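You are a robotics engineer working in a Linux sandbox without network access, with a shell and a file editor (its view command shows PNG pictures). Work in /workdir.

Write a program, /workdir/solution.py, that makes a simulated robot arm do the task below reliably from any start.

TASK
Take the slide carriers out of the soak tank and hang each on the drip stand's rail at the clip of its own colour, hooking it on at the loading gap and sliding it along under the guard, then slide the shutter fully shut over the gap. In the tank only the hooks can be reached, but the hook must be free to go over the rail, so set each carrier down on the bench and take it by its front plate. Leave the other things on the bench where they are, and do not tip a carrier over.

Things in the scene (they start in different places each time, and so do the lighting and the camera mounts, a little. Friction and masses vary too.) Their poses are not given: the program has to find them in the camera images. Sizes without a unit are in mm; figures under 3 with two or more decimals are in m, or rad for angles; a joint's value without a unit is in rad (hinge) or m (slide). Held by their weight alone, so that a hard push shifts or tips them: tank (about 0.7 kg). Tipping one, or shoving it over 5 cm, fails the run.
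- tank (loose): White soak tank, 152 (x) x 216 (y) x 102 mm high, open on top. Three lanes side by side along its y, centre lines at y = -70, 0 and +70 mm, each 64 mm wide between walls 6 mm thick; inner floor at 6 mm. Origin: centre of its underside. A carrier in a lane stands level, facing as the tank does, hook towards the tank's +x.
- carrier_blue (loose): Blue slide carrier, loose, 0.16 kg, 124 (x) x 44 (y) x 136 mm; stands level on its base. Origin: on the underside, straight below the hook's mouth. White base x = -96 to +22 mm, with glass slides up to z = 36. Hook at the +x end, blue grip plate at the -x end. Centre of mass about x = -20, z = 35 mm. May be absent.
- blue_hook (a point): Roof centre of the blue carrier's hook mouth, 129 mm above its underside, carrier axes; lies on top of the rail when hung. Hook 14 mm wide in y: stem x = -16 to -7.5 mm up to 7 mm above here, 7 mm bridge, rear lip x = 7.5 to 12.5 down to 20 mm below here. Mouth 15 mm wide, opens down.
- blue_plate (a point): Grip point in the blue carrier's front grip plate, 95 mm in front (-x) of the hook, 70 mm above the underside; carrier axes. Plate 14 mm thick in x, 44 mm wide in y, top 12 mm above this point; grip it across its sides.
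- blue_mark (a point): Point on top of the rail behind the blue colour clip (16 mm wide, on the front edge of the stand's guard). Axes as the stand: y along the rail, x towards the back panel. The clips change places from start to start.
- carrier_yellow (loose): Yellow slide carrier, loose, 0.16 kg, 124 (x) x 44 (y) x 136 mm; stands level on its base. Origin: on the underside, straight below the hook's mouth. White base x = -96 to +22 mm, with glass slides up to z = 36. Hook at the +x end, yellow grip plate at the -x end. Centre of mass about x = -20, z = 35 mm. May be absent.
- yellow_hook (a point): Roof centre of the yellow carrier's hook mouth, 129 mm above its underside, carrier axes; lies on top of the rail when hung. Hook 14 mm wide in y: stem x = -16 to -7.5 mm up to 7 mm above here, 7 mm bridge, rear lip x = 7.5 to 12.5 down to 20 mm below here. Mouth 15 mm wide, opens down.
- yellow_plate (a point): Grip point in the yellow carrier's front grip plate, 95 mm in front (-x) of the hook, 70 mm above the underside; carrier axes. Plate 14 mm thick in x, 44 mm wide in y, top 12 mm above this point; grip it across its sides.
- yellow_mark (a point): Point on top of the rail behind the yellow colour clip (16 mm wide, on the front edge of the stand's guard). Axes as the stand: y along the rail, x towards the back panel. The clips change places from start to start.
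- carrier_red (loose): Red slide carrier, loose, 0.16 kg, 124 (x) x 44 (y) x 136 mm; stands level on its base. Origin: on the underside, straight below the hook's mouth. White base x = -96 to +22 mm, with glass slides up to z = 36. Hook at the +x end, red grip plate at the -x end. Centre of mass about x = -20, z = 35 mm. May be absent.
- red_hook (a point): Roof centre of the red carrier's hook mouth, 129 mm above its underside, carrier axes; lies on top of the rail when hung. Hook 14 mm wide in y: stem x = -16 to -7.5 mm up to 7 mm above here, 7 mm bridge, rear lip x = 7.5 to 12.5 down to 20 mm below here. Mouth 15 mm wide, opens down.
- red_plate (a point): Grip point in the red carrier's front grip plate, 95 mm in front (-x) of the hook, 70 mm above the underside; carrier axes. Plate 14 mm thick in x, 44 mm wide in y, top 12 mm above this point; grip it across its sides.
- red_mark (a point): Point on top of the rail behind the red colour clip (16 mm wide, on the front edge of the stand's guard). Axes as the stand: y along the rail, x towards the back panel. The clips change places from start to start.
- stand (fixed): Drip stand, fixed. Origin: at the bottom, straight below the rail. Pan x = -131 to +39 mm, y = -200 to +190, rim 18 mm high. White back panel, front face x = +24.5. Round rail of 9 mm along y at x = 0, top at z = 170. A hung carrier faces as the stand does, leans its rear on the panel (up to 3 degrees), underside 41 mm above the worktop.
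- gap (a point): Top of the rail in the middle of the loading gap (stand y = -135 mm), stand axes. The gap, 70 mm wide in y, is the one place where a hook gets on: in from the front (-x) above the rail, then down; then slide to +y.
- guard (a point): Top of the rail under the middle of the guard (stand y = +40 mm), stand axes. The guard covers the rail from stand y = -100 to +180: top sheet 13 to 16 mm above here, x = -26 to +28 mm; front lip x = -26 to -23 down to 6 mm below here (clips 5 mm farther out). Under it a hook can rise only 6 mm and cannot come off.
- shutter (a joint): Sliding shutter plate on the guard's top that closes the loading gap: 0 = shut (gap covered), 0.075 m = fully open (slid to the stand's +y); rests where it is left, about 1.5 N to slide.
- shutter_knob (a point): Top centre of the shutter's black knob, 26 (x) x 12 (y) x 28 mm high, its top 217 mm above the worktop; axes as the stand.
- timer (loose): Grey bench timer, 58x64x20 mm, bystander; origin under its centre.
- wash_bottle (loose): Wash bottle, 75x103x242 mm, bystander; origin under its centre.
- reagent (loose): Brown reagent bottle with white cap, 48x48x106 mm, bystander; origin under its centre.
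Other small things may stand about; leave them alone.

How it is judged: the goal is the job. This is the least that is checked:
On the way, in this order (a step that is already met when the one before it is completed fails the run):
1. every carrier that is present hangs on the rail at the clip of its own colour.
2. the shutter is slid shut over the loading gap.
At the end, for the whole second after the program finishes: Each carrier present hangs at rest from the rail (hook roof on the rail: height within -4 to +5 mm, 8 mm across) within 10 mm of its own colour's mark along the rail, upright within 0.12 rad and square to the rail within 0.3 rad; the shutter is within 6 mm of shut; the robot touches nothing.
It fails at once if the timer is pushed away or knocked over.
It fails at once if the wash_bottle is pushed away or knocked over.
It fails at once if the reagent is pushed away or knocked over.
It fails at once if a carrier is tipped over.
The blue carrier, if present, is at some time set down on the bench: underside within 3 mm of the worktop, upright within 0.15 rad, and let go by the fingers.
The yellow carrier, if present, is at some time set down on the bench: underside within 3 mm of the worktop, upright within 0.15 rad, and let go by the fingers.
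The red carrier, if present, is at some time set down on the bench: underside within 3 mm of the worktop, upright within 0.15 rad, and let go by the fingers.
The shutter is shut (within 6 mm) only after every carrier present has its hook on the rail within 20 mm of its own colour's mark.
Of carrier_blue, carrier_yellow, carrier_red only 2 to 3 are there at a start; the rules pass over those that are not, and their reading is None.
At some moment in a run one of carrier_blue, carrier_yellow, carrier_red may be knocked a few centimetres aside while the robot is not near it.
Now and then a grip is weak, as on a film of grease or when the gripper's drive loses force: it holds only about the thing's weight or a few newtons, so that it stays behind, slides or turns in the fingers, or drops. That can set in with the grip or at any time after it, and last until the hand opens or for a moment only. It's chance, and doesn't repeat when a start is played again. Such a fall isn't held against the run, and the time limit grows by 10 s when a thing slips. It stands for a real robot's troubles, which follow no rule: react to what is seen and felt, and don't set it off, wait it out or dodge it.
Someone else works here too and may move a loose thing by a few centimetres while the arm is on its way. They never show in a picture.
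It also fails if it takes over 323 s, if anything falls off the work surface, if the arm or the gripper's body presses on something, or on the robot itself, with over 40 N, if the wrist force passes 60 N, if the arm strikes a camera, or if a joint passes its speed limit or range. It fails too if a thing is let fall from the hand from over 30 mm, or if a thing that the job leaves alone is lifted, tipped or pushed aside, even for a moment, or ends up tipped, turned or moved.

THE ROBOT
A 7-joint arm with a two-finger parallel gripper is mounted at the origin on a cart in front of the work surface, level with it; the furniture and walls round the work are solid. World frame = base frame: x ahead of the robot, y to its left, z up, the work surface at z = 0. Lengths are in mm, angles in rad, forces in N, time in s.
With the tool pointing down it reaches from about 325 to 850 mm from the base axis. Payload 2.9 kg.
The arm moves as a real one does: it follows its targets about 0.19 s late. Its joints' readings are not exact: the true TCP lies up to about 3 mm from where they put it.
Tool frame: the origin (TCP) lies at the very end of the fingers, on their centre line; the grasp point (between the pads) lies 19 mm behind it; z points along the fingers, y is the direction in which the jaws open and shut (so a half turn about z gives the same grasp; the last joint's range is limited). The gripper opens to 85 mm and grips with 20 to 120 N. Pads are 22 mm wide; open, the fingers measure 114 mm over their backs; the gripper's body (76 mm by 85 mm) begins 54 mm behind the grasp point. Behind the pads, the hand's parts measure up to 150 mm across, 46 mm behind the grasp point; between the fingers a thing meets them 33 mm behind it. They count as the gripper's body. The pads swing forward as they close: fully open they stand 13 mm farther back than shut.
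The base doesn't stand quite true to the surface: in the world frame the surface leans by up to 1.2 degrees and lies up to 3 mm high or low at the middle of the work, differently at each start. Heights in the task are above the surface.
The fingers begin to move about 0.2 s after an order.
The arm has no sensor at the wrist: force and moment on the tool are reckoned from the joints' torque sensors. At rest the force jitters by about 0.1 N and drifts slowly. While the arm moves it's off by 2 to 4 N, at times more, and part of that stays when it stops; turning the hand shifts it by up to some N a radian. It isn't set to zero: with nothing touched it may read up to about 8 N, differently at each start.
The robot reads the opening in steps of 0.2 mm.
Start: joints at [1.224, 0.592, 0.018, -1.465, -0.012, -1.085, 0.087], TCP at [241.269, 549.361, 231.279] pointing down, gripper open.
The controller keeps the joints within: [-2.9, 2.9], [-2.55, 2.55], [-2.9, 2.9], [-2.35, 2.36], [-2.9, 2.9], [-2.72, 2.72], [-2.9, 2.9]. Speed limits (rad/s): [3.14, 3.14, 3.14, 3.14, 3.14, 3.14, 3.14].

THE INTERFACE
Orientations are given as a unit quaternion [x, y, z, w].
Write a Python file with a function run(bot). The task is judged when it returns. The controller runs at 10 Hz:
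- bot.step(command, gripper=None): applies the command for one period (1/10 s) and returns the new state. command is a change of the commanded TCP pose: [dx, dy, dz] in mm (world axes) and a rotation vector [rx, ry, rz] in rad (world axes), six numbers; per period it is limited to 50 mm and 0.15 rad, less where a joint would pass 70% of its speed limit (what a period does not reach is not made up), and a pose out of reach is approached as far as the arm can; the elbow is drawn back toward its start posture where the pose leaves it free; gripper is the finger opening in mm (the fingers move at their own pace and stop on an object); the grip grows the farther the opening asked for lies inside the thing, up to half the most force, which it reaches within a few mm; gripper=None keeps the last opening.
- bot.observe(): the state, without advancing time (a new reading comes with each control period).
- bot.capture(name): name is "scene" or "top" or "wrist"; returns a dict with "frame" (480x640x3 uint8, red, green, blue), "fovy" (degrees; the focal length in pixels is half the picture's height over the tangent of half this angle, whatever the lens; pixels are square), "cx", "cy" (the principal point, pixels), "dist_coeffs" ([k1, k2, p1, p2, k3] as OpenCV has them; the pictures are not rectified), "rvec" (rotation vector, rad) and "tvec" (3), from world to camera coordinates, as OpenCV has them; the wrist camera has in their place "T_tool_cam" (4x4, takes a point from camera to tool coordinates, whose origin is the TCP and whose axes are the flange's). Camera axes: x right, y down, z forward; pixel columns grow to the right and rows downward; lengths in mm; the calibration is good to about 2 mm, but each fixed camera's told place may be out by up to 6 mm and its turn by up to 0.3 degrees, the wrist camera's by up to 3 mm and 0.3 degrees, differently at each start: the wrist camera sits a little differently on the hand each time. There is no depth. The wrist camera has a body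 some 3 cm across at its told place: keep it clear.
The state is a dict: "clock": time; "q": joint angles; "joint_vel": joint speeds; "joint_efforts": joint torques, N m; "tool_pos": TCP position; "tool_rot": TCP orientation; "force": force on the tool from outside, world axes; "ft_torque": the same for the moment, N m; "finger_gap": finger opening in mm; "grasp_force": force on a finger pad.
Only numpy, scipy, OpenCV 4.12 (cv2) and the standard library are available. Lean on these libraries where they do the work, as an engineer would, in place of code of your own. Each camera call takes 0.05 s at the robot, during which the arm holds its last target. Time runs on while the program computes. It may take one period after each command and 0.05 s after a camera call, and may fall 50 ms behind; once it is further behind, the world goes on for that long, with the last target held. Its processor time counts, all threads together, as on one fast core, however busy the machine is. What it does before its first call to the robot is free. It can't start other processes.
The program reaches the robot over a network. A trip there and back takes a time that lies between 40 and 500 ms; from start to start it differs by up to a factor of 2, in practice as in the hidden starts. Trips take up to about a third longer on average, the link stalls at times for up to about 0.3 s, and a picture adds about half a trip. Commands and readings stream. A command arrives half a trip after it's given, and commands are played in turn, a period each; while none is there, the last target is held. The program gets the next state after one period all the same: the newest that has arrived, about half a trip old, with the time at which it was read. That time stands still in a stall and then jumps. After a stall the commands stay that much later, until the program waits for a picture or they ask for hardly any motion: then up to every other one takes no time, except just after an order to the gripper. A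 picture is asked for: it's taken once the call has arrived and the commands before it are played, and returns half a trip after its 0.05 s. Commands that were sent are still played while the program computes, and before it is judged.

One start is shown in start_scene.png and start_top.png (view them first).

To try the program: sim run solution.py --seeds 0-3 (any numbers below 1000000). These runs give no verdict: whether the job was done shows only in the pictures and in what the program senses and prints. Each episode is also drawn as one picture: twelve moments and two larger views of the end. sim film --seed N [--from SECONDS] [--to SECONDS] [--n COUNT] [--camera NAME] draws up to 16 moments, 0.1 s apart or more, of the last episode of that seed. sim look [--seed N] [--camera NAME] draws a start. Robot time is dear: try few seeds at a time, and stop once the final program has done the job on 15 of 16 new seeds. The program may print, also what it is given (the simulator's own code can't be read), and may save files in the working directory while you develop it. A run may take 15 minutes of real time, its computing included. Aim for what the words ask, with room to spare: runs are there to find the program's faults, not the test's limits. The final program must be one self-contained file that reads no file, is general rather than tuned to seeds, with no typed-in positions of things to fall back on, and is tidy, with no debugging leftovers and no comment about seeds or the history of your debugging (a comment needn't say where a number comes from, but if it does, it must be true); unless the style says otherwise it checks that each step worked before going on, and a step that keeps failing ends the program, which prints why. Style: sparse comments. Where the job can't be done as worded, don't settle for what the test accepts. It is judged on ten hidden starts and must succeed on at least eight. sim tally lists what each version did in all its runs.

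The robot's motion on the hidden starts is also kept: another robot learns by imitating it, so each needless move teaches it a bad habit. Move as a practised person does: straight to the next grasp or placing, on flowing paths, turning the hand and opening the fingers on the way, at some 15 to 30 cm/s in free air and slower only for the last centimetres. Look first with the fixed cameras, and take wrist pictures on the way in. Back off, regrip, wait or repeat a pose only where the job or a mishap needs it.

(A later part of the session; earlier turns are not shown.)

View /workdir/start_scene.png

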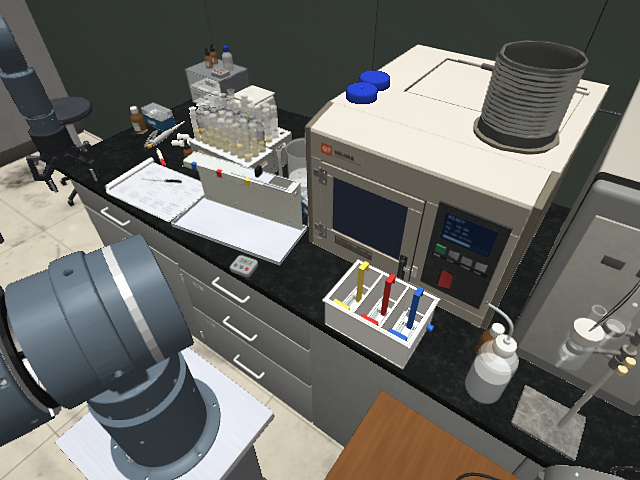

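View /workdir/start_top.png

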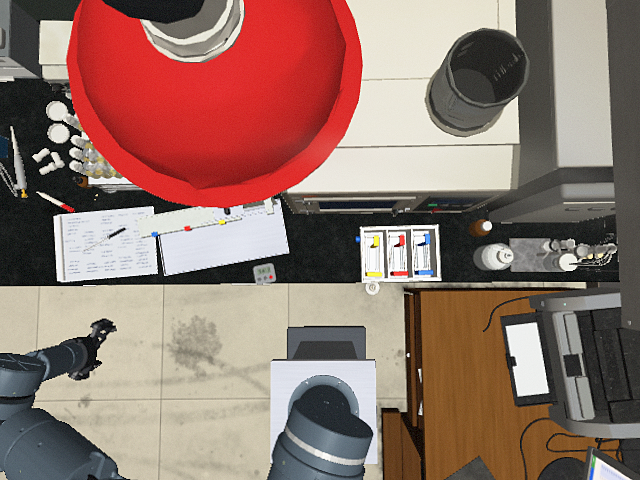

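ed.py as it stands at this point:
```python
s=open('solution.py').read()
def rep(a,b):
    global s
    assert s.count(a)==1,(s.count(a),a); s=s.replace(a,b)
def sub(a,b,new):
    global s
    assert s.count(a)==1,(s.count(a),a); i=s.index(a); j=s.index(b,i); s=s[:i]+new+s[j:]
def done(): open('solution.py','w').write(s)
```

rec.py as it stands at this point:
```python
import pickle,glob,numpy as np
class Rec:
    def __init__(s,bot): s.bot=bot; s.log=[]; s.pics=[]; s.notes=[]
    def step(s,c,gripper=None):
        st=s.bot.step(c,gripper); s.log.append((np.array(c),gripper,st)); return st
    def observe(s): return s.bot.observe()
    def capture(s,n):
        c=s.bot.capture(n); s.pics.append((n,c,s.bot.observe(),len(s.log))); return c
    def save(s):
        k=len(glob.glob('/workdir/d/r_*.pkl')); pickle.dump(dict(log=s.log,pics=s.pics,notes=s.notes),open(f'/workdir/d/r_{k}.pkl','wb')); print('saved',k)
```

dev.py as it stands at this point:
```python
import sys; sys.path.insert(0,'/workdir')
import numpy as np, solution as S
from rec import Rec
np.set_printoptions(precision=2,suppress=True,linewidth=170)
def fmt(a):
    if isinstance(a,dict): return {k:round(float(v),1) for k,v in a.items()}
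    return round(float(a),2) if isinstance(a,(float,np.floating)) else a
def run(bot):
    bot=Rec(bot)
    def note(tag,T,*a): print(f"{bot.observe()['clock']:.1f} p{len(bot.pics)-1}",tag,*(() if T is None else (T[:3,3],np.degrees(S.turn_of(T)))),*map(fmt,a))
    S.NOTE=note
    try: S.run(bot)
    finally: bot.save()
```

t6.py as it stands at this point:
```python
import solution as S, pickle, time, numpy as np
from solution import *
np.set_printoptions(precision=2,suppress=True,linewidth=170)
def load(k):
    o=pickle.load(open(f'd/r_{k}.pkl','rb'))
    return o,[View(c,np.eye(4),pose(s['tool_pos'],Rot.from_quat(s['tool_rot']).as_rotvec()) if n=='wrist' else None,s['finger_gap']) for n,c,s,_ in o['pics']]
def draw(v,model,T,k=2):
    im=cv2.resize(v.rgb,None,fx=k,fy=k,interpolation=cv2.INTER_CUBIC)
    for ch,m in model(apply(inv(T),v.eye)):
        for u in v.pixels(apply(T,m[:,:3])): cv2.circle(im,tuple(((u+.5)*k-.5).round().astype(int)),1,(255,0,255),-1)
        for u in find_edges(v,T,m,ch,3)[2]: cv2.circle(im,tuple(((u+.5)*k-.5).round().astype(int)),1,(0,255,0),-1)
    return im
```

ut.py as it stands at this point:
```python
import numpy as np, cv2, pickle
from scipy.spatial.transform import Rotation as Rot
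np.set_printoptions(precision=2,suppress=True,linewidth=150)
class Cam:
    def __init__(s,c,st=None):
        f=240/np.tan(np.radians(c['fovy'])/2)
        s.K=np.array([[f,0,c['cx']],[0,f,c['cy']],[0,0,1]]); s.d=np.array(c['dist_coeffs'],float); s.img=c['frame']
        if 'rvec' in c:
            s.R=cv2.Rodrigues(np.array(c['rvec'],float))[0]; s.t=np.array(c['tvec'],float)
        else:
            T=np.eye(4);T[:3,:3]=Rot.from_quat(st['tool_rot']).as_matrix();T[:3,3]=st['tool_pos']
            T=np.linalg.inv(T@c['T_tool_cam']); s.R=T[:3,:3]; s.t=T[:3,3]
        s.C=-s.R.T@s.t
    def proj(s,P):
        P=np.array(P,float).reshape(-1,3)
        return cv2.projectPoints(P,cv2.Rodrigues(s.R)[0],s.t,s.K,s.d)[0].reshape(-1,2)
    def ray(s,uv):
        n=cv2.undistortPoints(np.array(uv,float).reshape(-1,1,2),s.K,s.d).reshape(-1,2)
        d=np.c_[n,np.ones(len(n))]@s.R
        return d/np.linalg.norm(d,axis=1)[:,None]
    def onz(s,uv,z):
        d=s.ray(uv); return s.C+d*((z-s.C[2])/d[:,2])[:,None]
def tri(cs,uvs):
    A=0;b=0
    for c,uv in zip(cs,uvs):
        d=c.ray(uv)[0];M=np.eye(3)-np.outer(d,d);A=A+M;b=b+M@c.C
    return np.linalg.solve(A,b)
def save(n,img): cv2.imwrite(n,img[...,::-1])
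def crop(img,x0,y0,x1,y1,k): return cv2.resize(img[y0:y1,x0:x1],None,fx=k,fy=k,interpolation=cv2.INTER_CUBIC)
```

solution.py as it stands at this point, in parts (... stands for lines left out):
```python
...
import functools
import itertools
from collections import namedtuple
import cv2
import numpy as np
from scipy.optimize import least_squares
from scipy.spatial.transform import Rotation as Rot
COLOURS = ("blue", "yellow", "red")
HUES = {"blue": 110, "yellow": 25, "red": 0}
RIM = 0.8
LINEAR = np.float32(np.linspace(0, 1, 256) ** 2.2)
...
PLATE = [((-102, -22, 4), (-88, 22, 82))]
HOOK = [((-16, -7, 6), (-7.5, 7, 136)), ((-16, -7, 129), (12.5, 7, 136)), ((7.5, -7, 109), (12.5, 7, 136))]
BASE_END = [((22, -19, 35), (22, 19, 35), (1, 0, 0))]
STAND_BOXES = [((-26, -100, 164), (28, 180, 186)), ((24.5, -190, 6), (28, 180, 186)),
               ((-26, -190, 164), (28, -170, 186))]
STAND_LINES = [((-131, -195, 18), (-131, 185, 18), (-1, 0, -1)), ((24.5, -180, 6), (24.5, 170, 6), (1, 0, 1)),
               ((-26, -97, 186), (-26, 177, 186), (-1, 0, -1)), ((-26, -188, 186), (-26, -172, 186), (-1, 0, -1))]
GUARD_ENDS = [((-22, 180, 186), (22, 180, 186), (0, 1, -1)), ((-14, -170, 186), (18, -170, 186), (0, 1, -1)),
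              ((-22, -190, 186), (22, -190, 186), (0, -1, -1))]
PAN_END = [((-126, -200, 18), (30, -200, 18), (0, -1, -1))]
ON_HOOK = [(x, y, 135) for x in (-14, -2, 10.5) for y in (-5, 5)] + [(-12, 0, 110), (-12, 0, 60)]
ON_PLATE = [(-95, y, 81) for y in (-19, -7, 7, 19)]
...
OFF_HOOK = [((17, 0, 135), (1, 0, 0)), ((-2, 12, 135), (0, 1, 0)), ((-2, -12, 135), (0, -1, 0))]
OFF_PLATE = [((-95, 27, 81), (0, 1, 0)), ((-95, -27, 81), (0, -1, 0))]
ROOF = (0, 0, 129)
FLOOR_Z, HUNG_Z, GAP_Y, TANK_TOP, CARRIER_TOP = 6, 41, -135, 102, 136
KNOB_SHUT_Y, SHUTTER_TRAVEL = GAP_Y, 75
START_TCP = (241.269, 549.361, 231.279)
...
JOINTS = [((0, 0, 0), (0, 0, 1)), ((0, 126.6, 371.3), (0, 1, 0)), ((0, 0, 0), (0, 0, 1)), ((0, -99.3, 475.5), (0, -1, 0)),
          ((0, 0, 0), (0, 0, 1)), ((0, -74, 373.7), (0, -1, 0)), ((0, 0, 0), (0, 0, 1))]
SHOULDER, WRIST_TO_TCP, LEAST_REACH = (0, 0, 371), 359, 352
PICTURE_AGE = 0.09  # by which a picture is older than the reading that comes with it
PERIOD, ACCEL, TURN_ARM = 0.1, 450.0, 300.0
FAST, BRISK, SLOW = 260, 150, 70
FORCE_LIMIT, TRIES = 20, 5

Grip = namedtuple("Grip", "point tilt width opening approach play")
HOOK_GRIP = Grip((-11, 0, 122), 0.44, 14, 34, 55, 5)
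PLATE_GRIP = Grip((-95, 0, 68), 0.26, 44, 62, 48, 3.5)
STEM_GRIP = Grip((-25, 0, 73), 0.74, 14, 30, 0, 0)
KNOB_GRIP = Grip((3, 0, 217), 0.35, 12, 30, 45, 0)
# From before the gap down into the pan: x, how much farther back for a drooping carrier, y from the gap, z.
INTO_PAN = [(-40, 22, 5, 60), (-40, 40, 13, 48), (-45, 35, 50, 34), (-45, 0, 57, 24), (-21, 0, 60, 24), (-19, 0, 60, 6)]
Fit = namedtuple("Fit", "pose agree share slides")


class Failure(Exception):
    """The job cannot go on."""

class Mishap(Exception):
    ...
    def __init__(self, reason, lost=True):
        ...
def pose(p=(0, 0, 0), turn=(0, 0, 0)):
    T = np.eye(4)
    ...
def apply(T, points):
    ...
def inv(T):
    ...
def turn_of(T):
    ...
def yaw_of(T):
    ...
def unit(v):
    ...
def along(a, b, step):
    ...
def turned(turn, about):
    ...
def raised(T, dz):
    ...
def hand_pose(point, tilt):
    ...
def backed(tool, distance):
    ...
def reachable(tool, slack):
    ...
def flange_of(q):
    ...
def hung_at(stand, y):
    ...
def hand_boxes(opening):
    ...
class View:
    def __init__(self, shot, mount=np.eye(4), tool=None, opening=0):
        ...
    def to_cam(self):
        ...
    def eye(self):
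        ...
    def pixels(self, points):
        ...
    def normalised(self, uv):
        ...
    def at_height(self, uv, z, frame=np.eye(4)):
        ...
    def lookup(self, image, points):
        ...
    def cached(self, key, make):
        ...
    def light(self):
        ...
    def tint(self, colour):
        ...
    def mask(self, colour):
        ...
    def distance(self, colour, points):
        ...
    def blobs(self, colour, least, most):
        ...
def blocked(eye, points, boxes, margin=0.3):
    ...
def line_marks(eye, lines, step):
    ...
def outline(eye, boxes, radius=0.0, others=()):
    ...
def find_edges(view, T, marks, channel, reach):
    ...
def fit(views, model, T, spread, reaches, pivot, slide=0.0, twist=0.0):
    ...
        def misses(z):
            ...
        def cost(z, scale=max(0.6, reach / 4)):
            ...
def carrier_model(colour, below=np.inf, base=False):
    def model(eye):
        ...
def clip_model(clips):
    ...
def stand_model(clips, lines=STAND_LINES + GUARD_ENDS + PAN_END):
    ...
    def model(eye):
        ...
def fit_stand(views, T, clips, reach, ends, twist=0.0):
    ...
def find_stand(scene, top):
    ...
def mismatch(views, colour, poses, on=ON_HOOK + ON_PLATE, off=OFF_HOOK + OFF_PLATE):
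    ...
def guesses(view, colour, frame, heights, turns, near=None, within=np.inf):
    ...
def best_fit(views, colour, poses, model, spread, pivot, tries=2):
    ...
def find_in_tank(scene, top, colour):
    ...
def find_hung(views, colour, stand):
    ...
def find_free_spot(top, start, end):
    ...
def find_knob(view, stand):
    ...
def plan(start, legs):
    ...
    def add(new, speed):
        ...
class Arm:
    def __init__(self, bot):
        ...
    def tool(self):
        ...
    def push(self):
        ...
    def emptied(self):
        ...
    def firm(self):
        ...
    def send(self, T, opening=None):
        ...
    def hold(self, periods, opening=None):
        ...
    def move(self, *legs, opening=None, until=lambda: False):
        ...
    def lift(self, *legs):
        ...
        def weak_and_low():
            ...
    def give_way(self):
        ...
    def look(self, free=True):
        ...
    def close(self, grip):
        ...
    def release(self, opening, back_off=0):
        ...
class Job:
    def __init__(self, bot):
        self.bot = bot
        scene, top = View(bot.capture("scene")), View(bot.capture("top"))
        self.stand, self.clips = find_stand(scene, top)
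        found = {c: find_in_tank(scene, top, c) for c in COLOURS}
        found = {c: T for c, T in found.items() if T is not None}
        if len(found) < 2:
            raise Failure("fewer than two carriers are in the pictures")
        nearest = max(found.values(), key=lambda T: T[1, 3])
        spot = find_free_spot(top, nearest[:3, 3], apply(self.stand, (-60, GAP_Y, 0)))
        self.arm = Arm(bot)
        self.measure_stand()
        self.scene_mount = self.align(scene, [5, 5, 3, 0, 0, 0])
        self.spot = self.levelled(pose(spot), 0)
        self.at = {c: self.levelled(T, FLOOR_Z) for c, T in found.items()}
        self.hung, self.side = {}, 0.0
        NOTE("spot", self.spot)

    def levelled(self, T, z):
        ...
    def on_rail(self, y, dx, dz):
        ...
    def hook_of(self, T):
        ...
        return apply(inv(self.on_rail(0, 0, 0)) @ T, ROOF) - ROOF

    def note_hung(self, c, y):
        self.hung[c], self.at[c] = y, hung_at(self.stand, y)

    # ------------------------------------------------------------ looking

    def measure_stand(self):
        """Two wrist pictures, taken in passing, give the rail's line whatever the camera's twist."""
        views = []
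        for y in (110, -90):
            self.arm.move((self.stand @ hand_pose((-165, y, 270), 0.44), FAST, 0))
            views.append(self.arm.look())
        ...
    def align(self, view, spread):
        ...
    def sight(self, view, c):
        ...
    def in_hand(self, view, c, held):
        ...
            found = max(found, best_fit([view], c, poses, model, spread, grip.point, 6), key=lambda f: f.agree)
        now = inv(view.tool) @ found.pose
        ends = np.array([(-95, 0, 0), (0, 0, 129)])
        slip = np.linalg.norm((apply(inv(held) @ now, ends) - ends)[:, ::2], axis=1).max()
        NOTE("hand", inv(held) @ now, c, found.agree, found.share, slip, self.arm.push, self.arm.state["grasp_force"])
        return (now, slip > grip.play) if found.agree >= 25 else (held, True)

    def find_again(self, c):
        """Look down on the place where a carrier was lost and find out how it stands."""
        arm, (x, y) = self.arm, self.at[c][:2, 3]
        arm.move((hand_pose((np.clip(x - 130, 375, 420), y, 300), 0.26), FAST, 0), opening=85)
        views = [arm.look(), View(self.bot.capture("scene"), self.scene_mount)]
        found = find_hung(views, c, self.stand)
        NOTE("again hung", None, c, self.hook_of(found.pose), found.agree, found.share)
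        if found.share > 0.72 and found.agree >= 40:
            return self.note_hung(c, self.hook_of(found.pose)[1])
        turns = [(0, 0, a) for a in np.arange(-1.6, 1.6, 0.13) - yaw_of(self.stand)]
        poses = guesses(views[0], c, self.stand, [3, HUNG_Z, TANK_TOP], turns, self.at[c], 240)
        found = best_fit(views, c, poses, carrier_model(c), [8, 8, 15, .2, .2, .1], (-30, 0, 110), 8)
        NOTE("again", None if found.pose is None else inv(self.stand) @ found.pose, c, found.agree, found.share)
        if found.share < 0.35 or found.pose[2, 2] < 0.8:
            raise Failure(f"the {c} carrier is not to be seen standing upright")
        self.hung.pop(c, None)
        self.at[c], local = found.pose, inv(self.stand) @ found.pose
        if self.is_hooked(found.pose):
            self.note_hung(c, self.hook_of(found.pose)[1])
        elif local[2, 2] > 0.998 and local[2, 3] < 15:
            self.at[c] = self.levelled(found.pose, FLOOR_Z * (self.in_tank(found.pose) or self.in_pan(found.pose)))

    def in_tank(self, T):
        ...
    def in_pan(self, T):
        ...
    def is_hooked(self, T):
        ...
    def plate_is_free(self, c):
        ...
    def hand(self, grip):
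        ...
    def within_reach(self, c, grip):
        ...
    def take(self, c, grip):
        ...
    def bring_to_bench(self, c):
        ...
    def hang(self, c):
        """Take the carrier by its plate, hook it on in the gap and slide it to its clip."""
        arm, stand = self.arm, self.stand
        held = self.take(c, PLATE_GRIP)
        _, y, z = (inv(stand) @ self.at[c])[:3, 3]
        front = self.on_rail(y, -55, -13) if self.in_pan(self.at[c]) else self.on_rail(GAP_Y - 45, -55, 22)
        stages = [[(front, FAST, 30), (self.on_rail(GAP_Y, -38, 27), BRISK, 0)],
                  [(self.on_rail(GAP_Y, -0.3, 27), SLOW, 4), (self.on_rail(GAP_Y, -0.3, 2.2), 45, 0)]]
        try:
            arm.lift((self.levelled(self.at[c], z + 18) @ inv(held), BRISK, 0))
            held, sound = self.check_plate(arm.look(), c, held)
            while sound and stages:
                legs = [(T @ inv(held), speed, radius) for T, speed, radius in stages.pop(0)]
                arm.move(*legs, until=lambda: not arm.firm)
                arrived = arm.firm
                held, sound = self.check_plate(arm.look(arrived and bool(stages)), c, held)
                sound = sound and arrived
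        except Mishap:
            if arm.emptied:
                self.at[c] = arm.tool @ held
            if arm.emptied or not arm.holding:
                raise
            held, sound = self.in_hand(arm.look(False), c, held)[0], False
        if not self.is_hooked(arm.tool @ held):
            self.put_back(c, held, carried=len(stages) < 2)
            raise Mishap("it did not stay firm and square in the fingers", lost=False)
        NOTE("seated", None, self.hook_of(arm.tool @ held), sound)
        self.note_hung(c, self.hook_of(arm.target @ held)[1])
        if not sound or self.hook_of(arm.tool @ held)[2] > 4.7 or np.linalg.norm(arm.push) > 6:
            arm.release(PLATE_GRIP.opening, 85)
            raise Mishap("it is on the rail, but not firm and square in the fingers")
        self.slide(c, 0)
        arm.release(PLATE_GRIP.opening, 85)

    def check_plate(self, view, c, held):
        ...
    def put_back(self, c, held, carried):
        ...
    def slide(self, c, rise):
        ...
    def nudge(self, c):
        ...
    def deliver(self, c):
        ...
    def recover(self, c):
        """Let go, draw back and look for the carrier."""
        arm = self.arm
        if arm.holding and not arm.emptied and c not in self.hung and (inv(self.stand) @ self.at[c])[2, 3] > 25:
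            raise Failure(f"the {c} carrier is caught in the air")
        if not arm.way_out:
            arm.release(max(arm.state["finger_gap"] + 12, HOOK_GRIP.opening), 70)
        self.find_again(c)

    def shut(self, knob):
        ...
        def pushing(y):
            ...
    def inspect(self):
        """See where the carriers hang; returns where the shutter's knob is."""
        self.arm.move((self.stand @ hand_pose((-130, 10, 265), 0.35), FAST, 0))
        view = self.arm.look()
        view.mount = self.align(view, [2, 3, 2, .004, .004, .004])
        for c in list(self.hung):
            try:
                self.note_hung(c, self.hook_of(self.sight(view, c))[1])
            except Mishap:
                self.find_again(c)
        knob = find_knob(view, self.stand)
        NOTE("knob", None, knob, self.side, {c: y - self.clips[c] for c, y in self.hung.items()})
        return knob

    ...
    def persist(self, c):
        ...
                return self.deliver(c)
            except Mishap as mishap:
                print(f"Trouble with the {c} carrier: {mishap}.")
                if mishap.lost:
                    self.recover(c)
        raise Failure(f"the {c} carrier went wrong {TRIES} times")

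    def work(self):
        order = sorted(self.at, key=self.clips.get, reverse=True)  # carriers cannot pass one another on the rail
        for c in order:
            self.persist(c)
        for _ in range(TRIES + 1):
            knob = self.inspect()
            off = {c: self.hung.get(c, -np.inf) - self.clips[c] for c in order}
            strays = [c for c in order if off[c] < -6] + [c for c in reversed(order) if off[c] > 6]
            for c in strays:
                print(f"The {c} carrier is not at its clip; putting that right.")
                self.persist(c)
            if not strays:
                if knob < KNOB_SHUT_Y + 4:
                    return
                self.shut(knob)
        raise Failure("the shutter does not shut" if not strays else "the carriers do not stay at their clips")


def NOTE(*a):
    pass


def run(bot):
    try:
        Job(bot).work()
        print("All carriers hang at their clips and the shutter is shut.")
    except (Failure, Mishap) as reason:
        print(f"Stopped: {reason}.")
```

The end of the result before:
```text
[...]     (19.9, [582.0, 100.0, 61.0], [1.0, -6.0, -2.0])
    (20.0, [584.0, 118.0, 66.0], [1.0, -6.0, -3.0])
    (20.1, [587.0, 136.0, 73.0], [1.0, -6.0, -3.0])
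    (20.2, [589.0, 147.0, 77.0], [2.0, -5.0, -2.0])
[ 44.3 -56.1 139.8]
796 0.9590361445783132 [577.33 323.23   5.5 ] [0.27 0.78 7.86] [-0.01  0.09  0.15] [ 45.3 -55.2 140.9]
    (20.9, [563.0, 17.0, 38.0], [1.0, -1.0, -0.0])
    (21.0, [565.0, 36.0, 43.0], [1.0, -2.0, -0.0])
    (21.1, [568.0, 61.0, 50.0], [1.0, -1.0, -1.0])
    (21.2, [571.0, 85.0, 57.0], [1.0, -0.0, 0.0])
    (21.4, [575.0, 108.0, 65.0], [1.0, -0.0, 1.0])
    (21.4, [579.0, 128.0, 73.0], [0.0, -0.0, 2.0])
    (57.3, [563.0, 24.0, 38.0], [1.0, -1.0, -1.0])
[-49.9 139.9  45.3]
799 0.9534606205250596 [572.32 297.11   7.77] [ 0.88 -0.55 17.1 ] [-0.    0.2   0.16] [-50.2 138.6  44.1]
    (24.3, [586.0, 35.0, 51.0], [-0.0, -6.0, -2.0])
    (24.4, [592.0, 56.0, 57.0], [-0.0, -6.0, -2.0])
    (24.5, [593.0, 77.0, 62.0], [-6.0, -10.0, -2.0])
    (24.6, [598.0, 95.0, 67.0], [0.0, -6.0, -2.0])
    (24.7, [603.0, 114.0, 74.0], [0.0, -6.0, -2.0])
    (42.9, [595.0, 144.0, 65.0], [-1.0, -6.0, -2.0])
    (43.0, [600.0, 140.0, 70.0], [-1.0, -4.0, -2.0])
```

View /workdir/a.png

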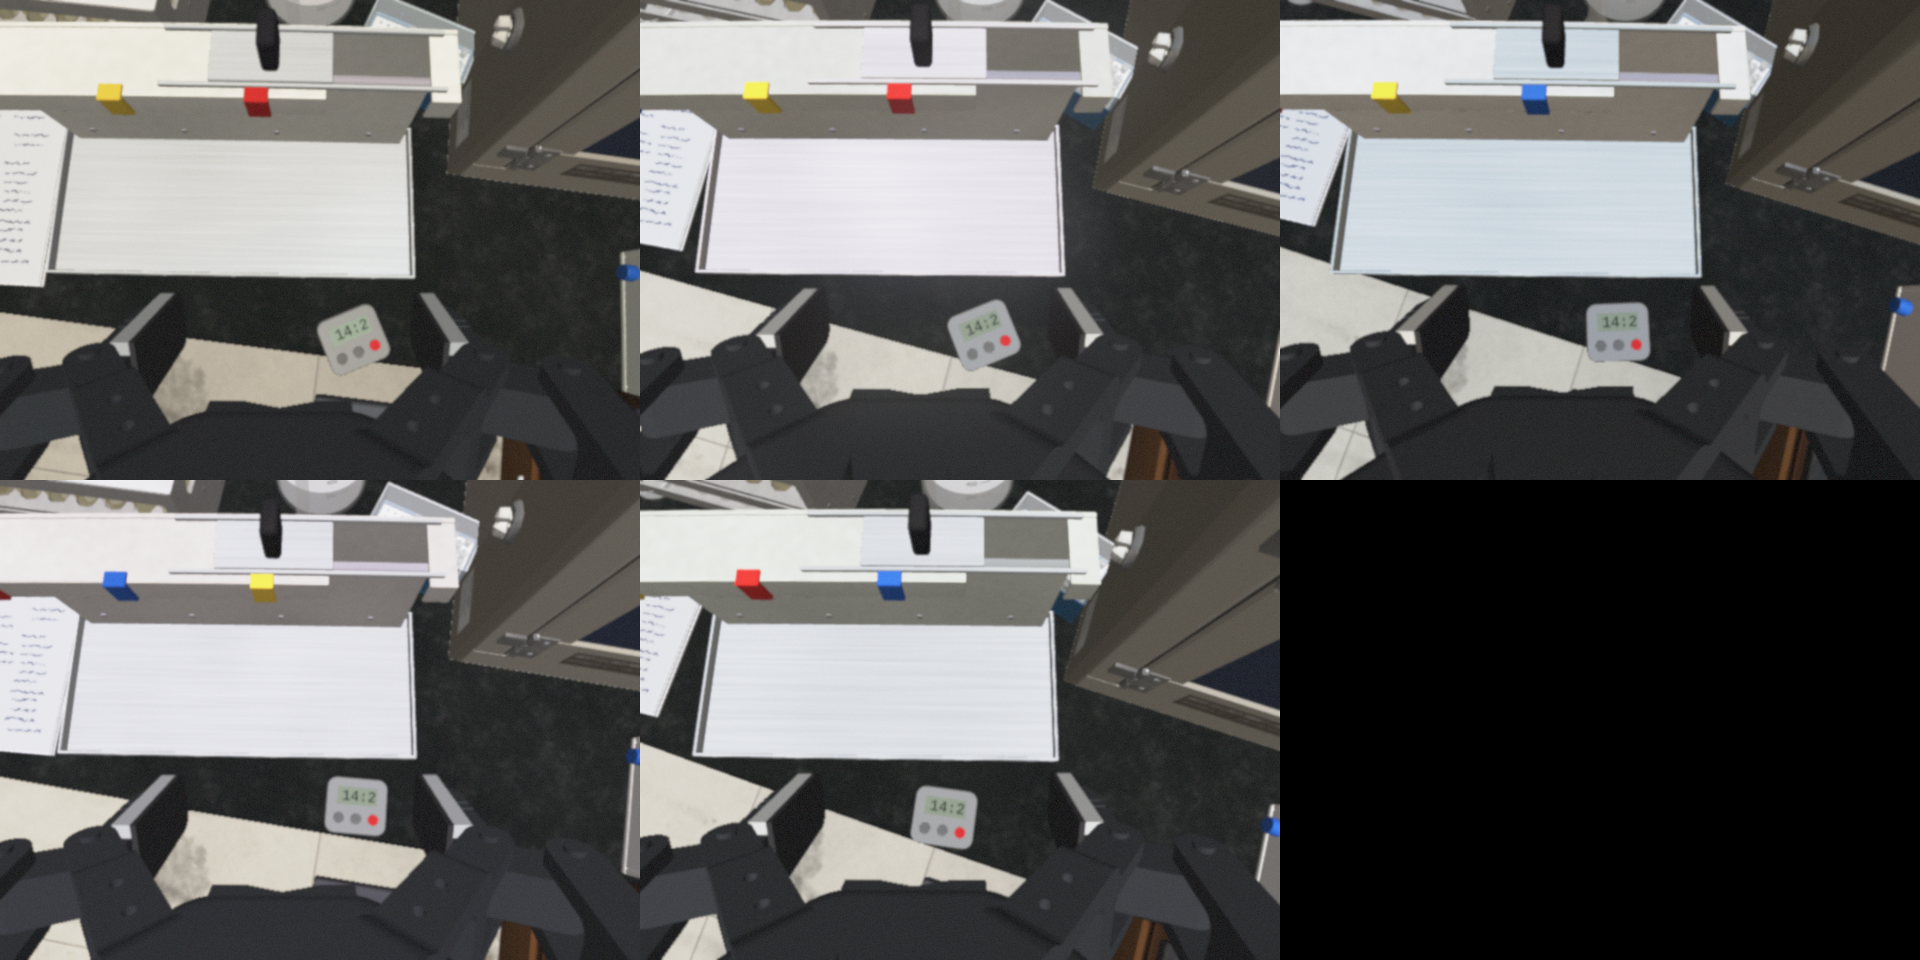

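```bash
cd /workdir && cat > e6.py <<'E'
from ed import *
import ed,re
rep('''        front = self.on_rail(y, -55, -13) if self.in_pan(self.at[c]) else self.on_rail(GAP_Y - 45, -55, 22)
''','''        if self.in_pan(self.at[c]):
            front = self.on_rail(y, -55, -13)
        else:
            front = self.on_rail(GAP_Y - 35, -55, 22)
            front[0, 3] = min(front[0, 3], self.spot[0, 3] + 12)  # keeps clear of what stands behind the free place
''')
rep('''        arm, stand = self.arm, self.stand
        held = self.take(c, PLATE_GRIP)
        _, y, z = (inv(stand) @''','''        arm, held = self.arm, self.take(c, PLATE_GRIP)
        _, y, z = (inv(self.stand) @''')
rep("(-45, 0, 57, 24), (-21, 0, 60, 24), (-19, 0, 60, 6)]","(-45, 0, 57, 24), (-12, 0, 60, 22), (-12, 0, 60, 6)]")
sub("def NOTE(*a):","def run(bot)","")
ed.s=re.sub(r"(?m)^ *NOTE\(.*\n","",ed.s)
rep('''                if knob < KNOB_SHUT_Y + 4:
                    return
''','''                if knob < KNOB_SHUT_Y + 4:
                    return off
''')
rep('''        Job(bot).work()
        print("All carriers hang at their clips and the shutter is shut.")
''','''        off = Job(bot).work()
        print("The shutter is shut; mm from the clips:", ", ".join(f"{c} {y:+.1f}" for c, y in off.items()))
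''')
rep('''        knob = find_knob(view, self.stand)
        return knob
''','''        return find_knob(view, self.stand)
''')
rep('''    def work(self):
''','''    def work(self):
        """Do the job; returns how far from its clip each carrier is seen to hang."""
''')
done()
E
python3 e6.py; awk 'length>120{print FILENAME":"FNR": "length}' solution.py; python3 -m pyflakes solution.py 2>&1 | head
cat > dev.py <<'E'
import sys; sys.path.insert(0,'/workdir')
import numpy as np, solution as S
from rec import Rec
np.set_printoptions(precision=1,suppress=True,linewidth=170)
B=[]; last=[None]
def say(*a): print(f"{B[0].observe()['clock']:.1f} p{len(B[0].pics)-1}",*a)
def rel(A,T): D=S.inv(A)@T; return f"{D[:3,3]} {np.degrees(S.turn_of(D))}"
fit0=S.fit
def fit(*a,**k):
    f=fit0(*a,**k); last[0]=f; return f
S.fit=fit
def q(): return f"{last[0].agree} {last[0].share:.2f}"
def wrap(name,show):
    f0=getattr(S.Job,name)
    def f(self,*a,**k):
        before=dict(getattr(self,'at',{})); r=f0(self,*a,**k); say(name,show(self,before,r,*a)); return r
    setattr(S.Job,name,f)
wrap('measure_stand',lambda s,b,r: f"{rel(np.eye(4),s.stand)} {q()} {np.array(list(s.clips.values()))}")
wrap('sight',lambda s,b,r,v,c: f"{c} {rel(b[c],r)} {q()}")
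wrap('in_hand',lambda s,b,r,v,c,h: f"{c} {rel(h,r[0])} {q()} {r[1]} {s.arm.push} {s.arm.state['grasp_force']:.0f} hook {s.hook_of(s.arm.tool@h)}")
wrap('find_again',lambda s,b,r,c: f"{c} {rel(s.stand,s.at[c])} {q()}")
wrap('inspect',lambda s,b,r: f"knob {r}")
def run(bot):
    B[:]=[Rec(bot)]
    try: S.run(B[0])
    finally: B[0].save()
E
sim run dev.py --seeds 10-12
```

```text
solution.py:38: 122
solution.py:351: 126
solution.py:375: 122
solution.py:432: 123
solution.py:875: 121
seed 10: ran (56.2 s, 0.51 s of it while the program computed)
  peaks (forces smoothed over 0.04 s; joint_speed as a share of its limit): {'wrist_N': 19.91, 'joint_speed': 0.39}; upsets: ['carrier_blue knocked at 28.0 s']
  printed:
    5.8 p3 measure_stand [580.7 301.2   1.1] [0.6 0.8 9.1] 814 0.98 [143.1  43.1 -49.9]
    9.0 p4 sight blue [-3.7  0.6  0. ] [0.  0.  0.8] 89 0.91
    14.3 p5 in_hand blue [-1.5  1.8 -0.2] [ 0.1  0.1 -0.7] 83 0.89 False [0. 0. 0.] 59 hook [-100.  -322.6   -4.9]
    17.4 p6 sight blue [-2. -0.  0.] [ 0.   0.  -0.4] 151 0.93
    19.8 p7 in_hand blue [0.5 0.5 0.9] [ 0.2  0.2 -0.9] 174 0.97 False [0. 0. 0.] 61 hook [-102.5 -323.   -23.5]
    21.8 p8 in_hand blue [0.5 0.2 1.1] [ 0.1  0.4 -0. ] 171 0.96 False [0. 0. 0.] 61 hook [ -38.2 -136.8   27.4]
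    23.7 p9 in_hand blue [0.5 0.2 1. ] [ 0.2  0.3 -0. ] 175 0.98 False [1.2 1.4 1.2] 61 hook [   0.  -134.8    2.4]
    31.0 p10 sight yellow [-4.  -0.3 -0. ] [ 0.  -0.  -0.3] 92 0.93
    35.7 p11 in_hand yellow [-0.7  0.8  0.4] [ 0.2  0.1 -0.3] 84 0.90 False [0. 0. 0.] 60 hook [-100.1 -322.7   -4.9]
    38.7 p12 sight yellow [-1.1 -0.9  0. ] [ 0.   0.  -0.3] 157 0.96
    41.2 p13 in_hand yellow [0.6 0.  1.3] [0.2 0.2 0. ] 177 0.98 False [0. 0. 0.] 61 hook [-101.6 -324.   -23.4]
    43.2 p14 in_hand yellow [0.5 0.2 1.5] [0.1 0.3 0. ] 176 0.98 False [0. 0. 0.] 61 hook [ -38.2 -137.    27.4]
    45.1 p15 in_hand yellow [0.5 0.2 1.4] [ 0.1  0.3 -0. ] 178 0.99 False [1.9 1.6 0.5] 61 hook [  -0.  -135.     2.3]
    49.5 p16 sight blue [-0.2  3.5 -0.4] [ 0.   0.1 -0.5] 76 0.92
    49.6 p16 sight yellow [ 0.3  0.8 -0.1] [ 0.1 -0.1 -0.1] 53 0.82
    49.6 p16 inspect knob -68.25
    54.8 p17 sight blue [-0.2  0.  -0.3] [ 0.   0.1 -0.5] 76 0.92
    54.9 p17 sight yellow [ 0.3  0.1 -0.2] [ 0.2 -0.2 -0.1] 56 0.86
    54.9 p17 inspect knob -132.75
    The shutter is shut; mm from the clips: blue +3.4, yellow +0.3
    saved 15
seed 11: ran (57.7 s, 0.47 s of it while the program computed)
  peaks (forces smoothed over 0.04 s; joint_speed as a share of its limit): {'wrist_N': 18.6, 'joint_speed': 0.7}; upsets: ['carrier_red knocked at 26.6 s']
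  printed:
    5.6 p3 measure_stand [556.  290.3  -6.8] [-0.4 -0.2 14.3] 814 0.97 [ 49.1 -46.9 137.3]
    8.3 p4 sight red [ 4.4  0.7 -0. ] [-0.   0.  -0.9] 95 0.86
    12.9 p5 in_hand red [ 0.3  0.3 -0.7] [ 0.2 -0.2 -1.4] 89 0.91 False [0. 0. 0.] 59 hook [-105.4 -322.2   -4.9]
    16.0 p6 sight red [-0.  -1.8 -0. ] [ 0.   0.  -0.4] 149 0.94
    18.4 p7 in_hand red [0.1 0.2 0.3] [ 0.2  0.1 -0. ] 165 0.97 False [0. 0. 0.] 61 hook [-106.7 -323.5  -23.4]
    20.6 p8 in_hand red [0.1 0.3 0.5] [0.2 0.3 0.1] 163 0.96 False [0. 0. 0.] 61 hook [ -38.2 -135.9   27.3]
    22.4 p9 in_hand red [0.1 0.2 0.5] [0.2 0.2 0.1] 165 0.98 False [0.4 1.6 1.2] 61 hook [   0.1 -134.8    2.5]
    29.8 p10 sight blue [ 2.2 -2.4 -0. ] [-0.  -0.  -0.4] 91 0.81
    34.7 p11 in_hand blue [ 1.7  0.6 -0.5] [ 0.3 -0.1 -0.9] 91 0.92 False [0. 0. 0.] 59 hook [-105.5 -322.3   -4.9]
    37.8 p12 sight blue [ 1.3 -0.7  0. ] [-0.   0.   0.1] 149 0.95
    40.4 p13 in_hand blue [0.3 0.3 0.5] [ 0.2  0.2 -0.1] 168 0.98 False [0. 0. 0.] 61 hook [-105.1 -322.9  -23.2]
    42.4 p14 in_hand blue [0.3 0.3 0.8] [0.2 0.3 0.1] 164 0.96 False [0. 0. 0.] 61 hook [ -38.2 -135.9   27.3]
    44.3 p15 in_hand blue [0.3 0.2 0.7] [0.2 0.3 0.1] 167 0.98 False [ 0.2  0.3 -0.3] 61 hook [   0.2 -134.8    2.6]
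    Trouble with the yellow carrier: it is not where it was.
    Stopped: the yellow carrier is not to be seen standing upright.
    saved 13
seed 12: ran (56.84 s, 0.56 s of it while the program computed)
  peaks (forces smoothed over 0.04 s; joint_speed as a share of its limit): {'wrist_N': 20.16, 'joint_speed': 0.38}; upsets: ['carrier_blue knocked at 15.7 s']
  printed:
    5.3 p3 measure_stand [560.5 317.6   0.6] [-0.6 -0.6 16.9] 826 0.96 [-54.7  43.7 142.2]
    7.9 p4 sight yellow [-1.2 -4.4  0. ] [-0.  -0.   0.8] 93 0.93
    12.6 p5 in_hand yellow [-0.9  0.5 -0.8] [ 0.3  0.1 -1.1] 91 0.93 False [0. 0. 0.] 58 hook [-117.1 -300.9   -4.9]
    15.6 p6 sight yellow [-0.6 -1.  -0. ] [ 0. -0. -0.] 154 0.96
    Trouble with the yellow carrier: the grip went weak.
    19.0 p7 sight yellow [-1.6 -1.7 -0. ] [-0.  -0.   0.1] 155 0.96
    21.4 p8 in_hand yellow [0.4 0.3 0. ] [0.2 0.2 0.3] 164 0.97 False [0. 0. 0.] 61 hook [-121.3 -302.1  -23.5]
    23.4 p9 in_hand yellow [0.4 0.2 0.4] [0.1 0.4 0.1] 166 0.98 False [0. 0. 0.] 61 hook [ -38.2 -135.8   27.1]
    25.2 p10 in_hand yellow [0.3 0.2 0.2] [ 0.2  0.3 -0.1] 165 0.97 False [2.8 2.4 0.9] 61 hook [   0.1 -134.9    2.6]
    31.9 p11 sight blue [ 9.7  1.7 -0. ] [-0.   0.   2.4] 107 0.92
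    37.3 p12 in_hand blue [ 0.7  1.6 -1.4] [-0.  -0.  -1.2] 91 0.93 False [0. 0. 0.] 58 hook [-117.1 -300.9   -4.9]
    40.3 p13 sight blue [ 1.1  0.1 -0. ] [ 0. -0. -0.] 128 0.82
    42.6 p14 in_hand blue [-0.1  0.1 -0.2] [0.2 0.4 0.1] 163 0.96 False [0. 0. 0.] 61 hook [-116.8 -300.6  -23.2]
    44.5 p15 in_hand blue [-0.1  0.2 -0.3] [ 0.1  0.4 -0. ] 165 0.97 False [0. 0. 0.] 61 hook [ -38.2 -135.6   27.2]
    46.4 p16 in_hand blue [-0.2  0.2 -0.2] [ 0.2  0.4 -0. ] 164 0.97 False [0.7 0.8 1.5] 61 hook [   0.2 -135.     2.6]
    50.2 p17 sight yellow [ 0.2 -2.8 -0. ] [0.  0.2 0.1] 53 0.80
    50.3 p17 sight blue [-0.5 -1.9 -0. ] [ 0.1 -0.1  0. ] 64 0.94
    50.3 p17 inspect knob -69.5
    55.5 p18 sight yellow [ 0.3 -0.1  0. ] [-0.1  0.2  0.1] 53 0.82
    55.5 p18 sight blue [-0.2  0.1 -0.2] [-0.1 -0.3  0.2] 65 0.98
    55.5 p18 inspect knob -133.0
    The shutter is shut; mm from the clips: yellow -2.7, blue -1.9
    saved 14
seed 10 drawn, picture: /workdir/pics/film_20_10.png
seed 11 drawn, picture: /workdir/pics/film_20_11.png
seed 12 drawn, picture: /workdir/pics/film_20_12.png
3 run
```

```bash
cd /workdir && cat > t20.py <<'E'
from t6 import *; import ut,sys
o,V=load(13); scene,top=V[:2]
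for c in COLOURS:
    blobs=top.blobs(c,15,400)
    poses=np.array([pose((x,y,FLOOR_Z),(0,0,yaw))@pose((95,0,0)) for x,y,_ in top.at_height(blobs,FLOOR_Z+78) for yaw in np.arange(-.8,.8,.06)])
    cost=mismatch([scene,top],c,poses); T=poses[cost.argmin()]
    f=fit([scene,top],carrier_model(c),T,[6,6,3,0,0,.06],(5,3),(-50,0,100))
    print(c,cost.min(),T[:3,3],yaw_of(T),f.agree,f.share,mismatch([scene],c,T[None]),mismatch([top],c,T[None]))
    if c=='yellow': ut.save('a.png',np.hstack([draw(v,carrier_model(c),T,1) for v in (scene,top)]+[V[16].rgb]))
E
python3 t20.py
```

View /workdir/a.png

```text
blue 0.556012499332428 [ 499.31 -256.4     6.  ] -0.0799999999999994 91 0.8584905660377359 [0.19] [0.92]
yellow 2.5180125311017036 [  43.01 -375.86    6.  ] 0.400000000000001 15 0.375 [4.8] [0.24]
Traceback (most recent call last):
  File "/workdir/t20.py", line 9, in <module>
    if c=='yellow': ut.save('a.png',np.hstack([draw(v,carrier_model(c),T,1) for v in (scene,top)]+[V[16].rgb]))
                                               ~~~~^^^^^^^^^^^^^^^^^^^^^^^^
  File "/workdir/t6.py", line 10, in draw
    for u in v.pixels(apply(T,m[:,:3])): cv2.circle(im,tuple(((u+.5)*k-.5).round().astype(int)),1,(255,0,255),-1)
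             ~~~~~~~~^^^^^^^^^^^^^^^^^^
  File "/workdir/solution.py", line 167, in pixels
    return cv2.projectPoints(p, np.zeros(3), np.zeros(3), self.K, self.dist)[0].reshape(-1, 2)
           ^^^^^^^^^^^^^^^^^^^^^^^^^^^^^^^^^^^^^^^^^^^^^^^^^^^^^^^^^^^^^^^^^^^^^^^^^^^^
AttributeError: 'NoneType' object has no attribute 'reshape'
```

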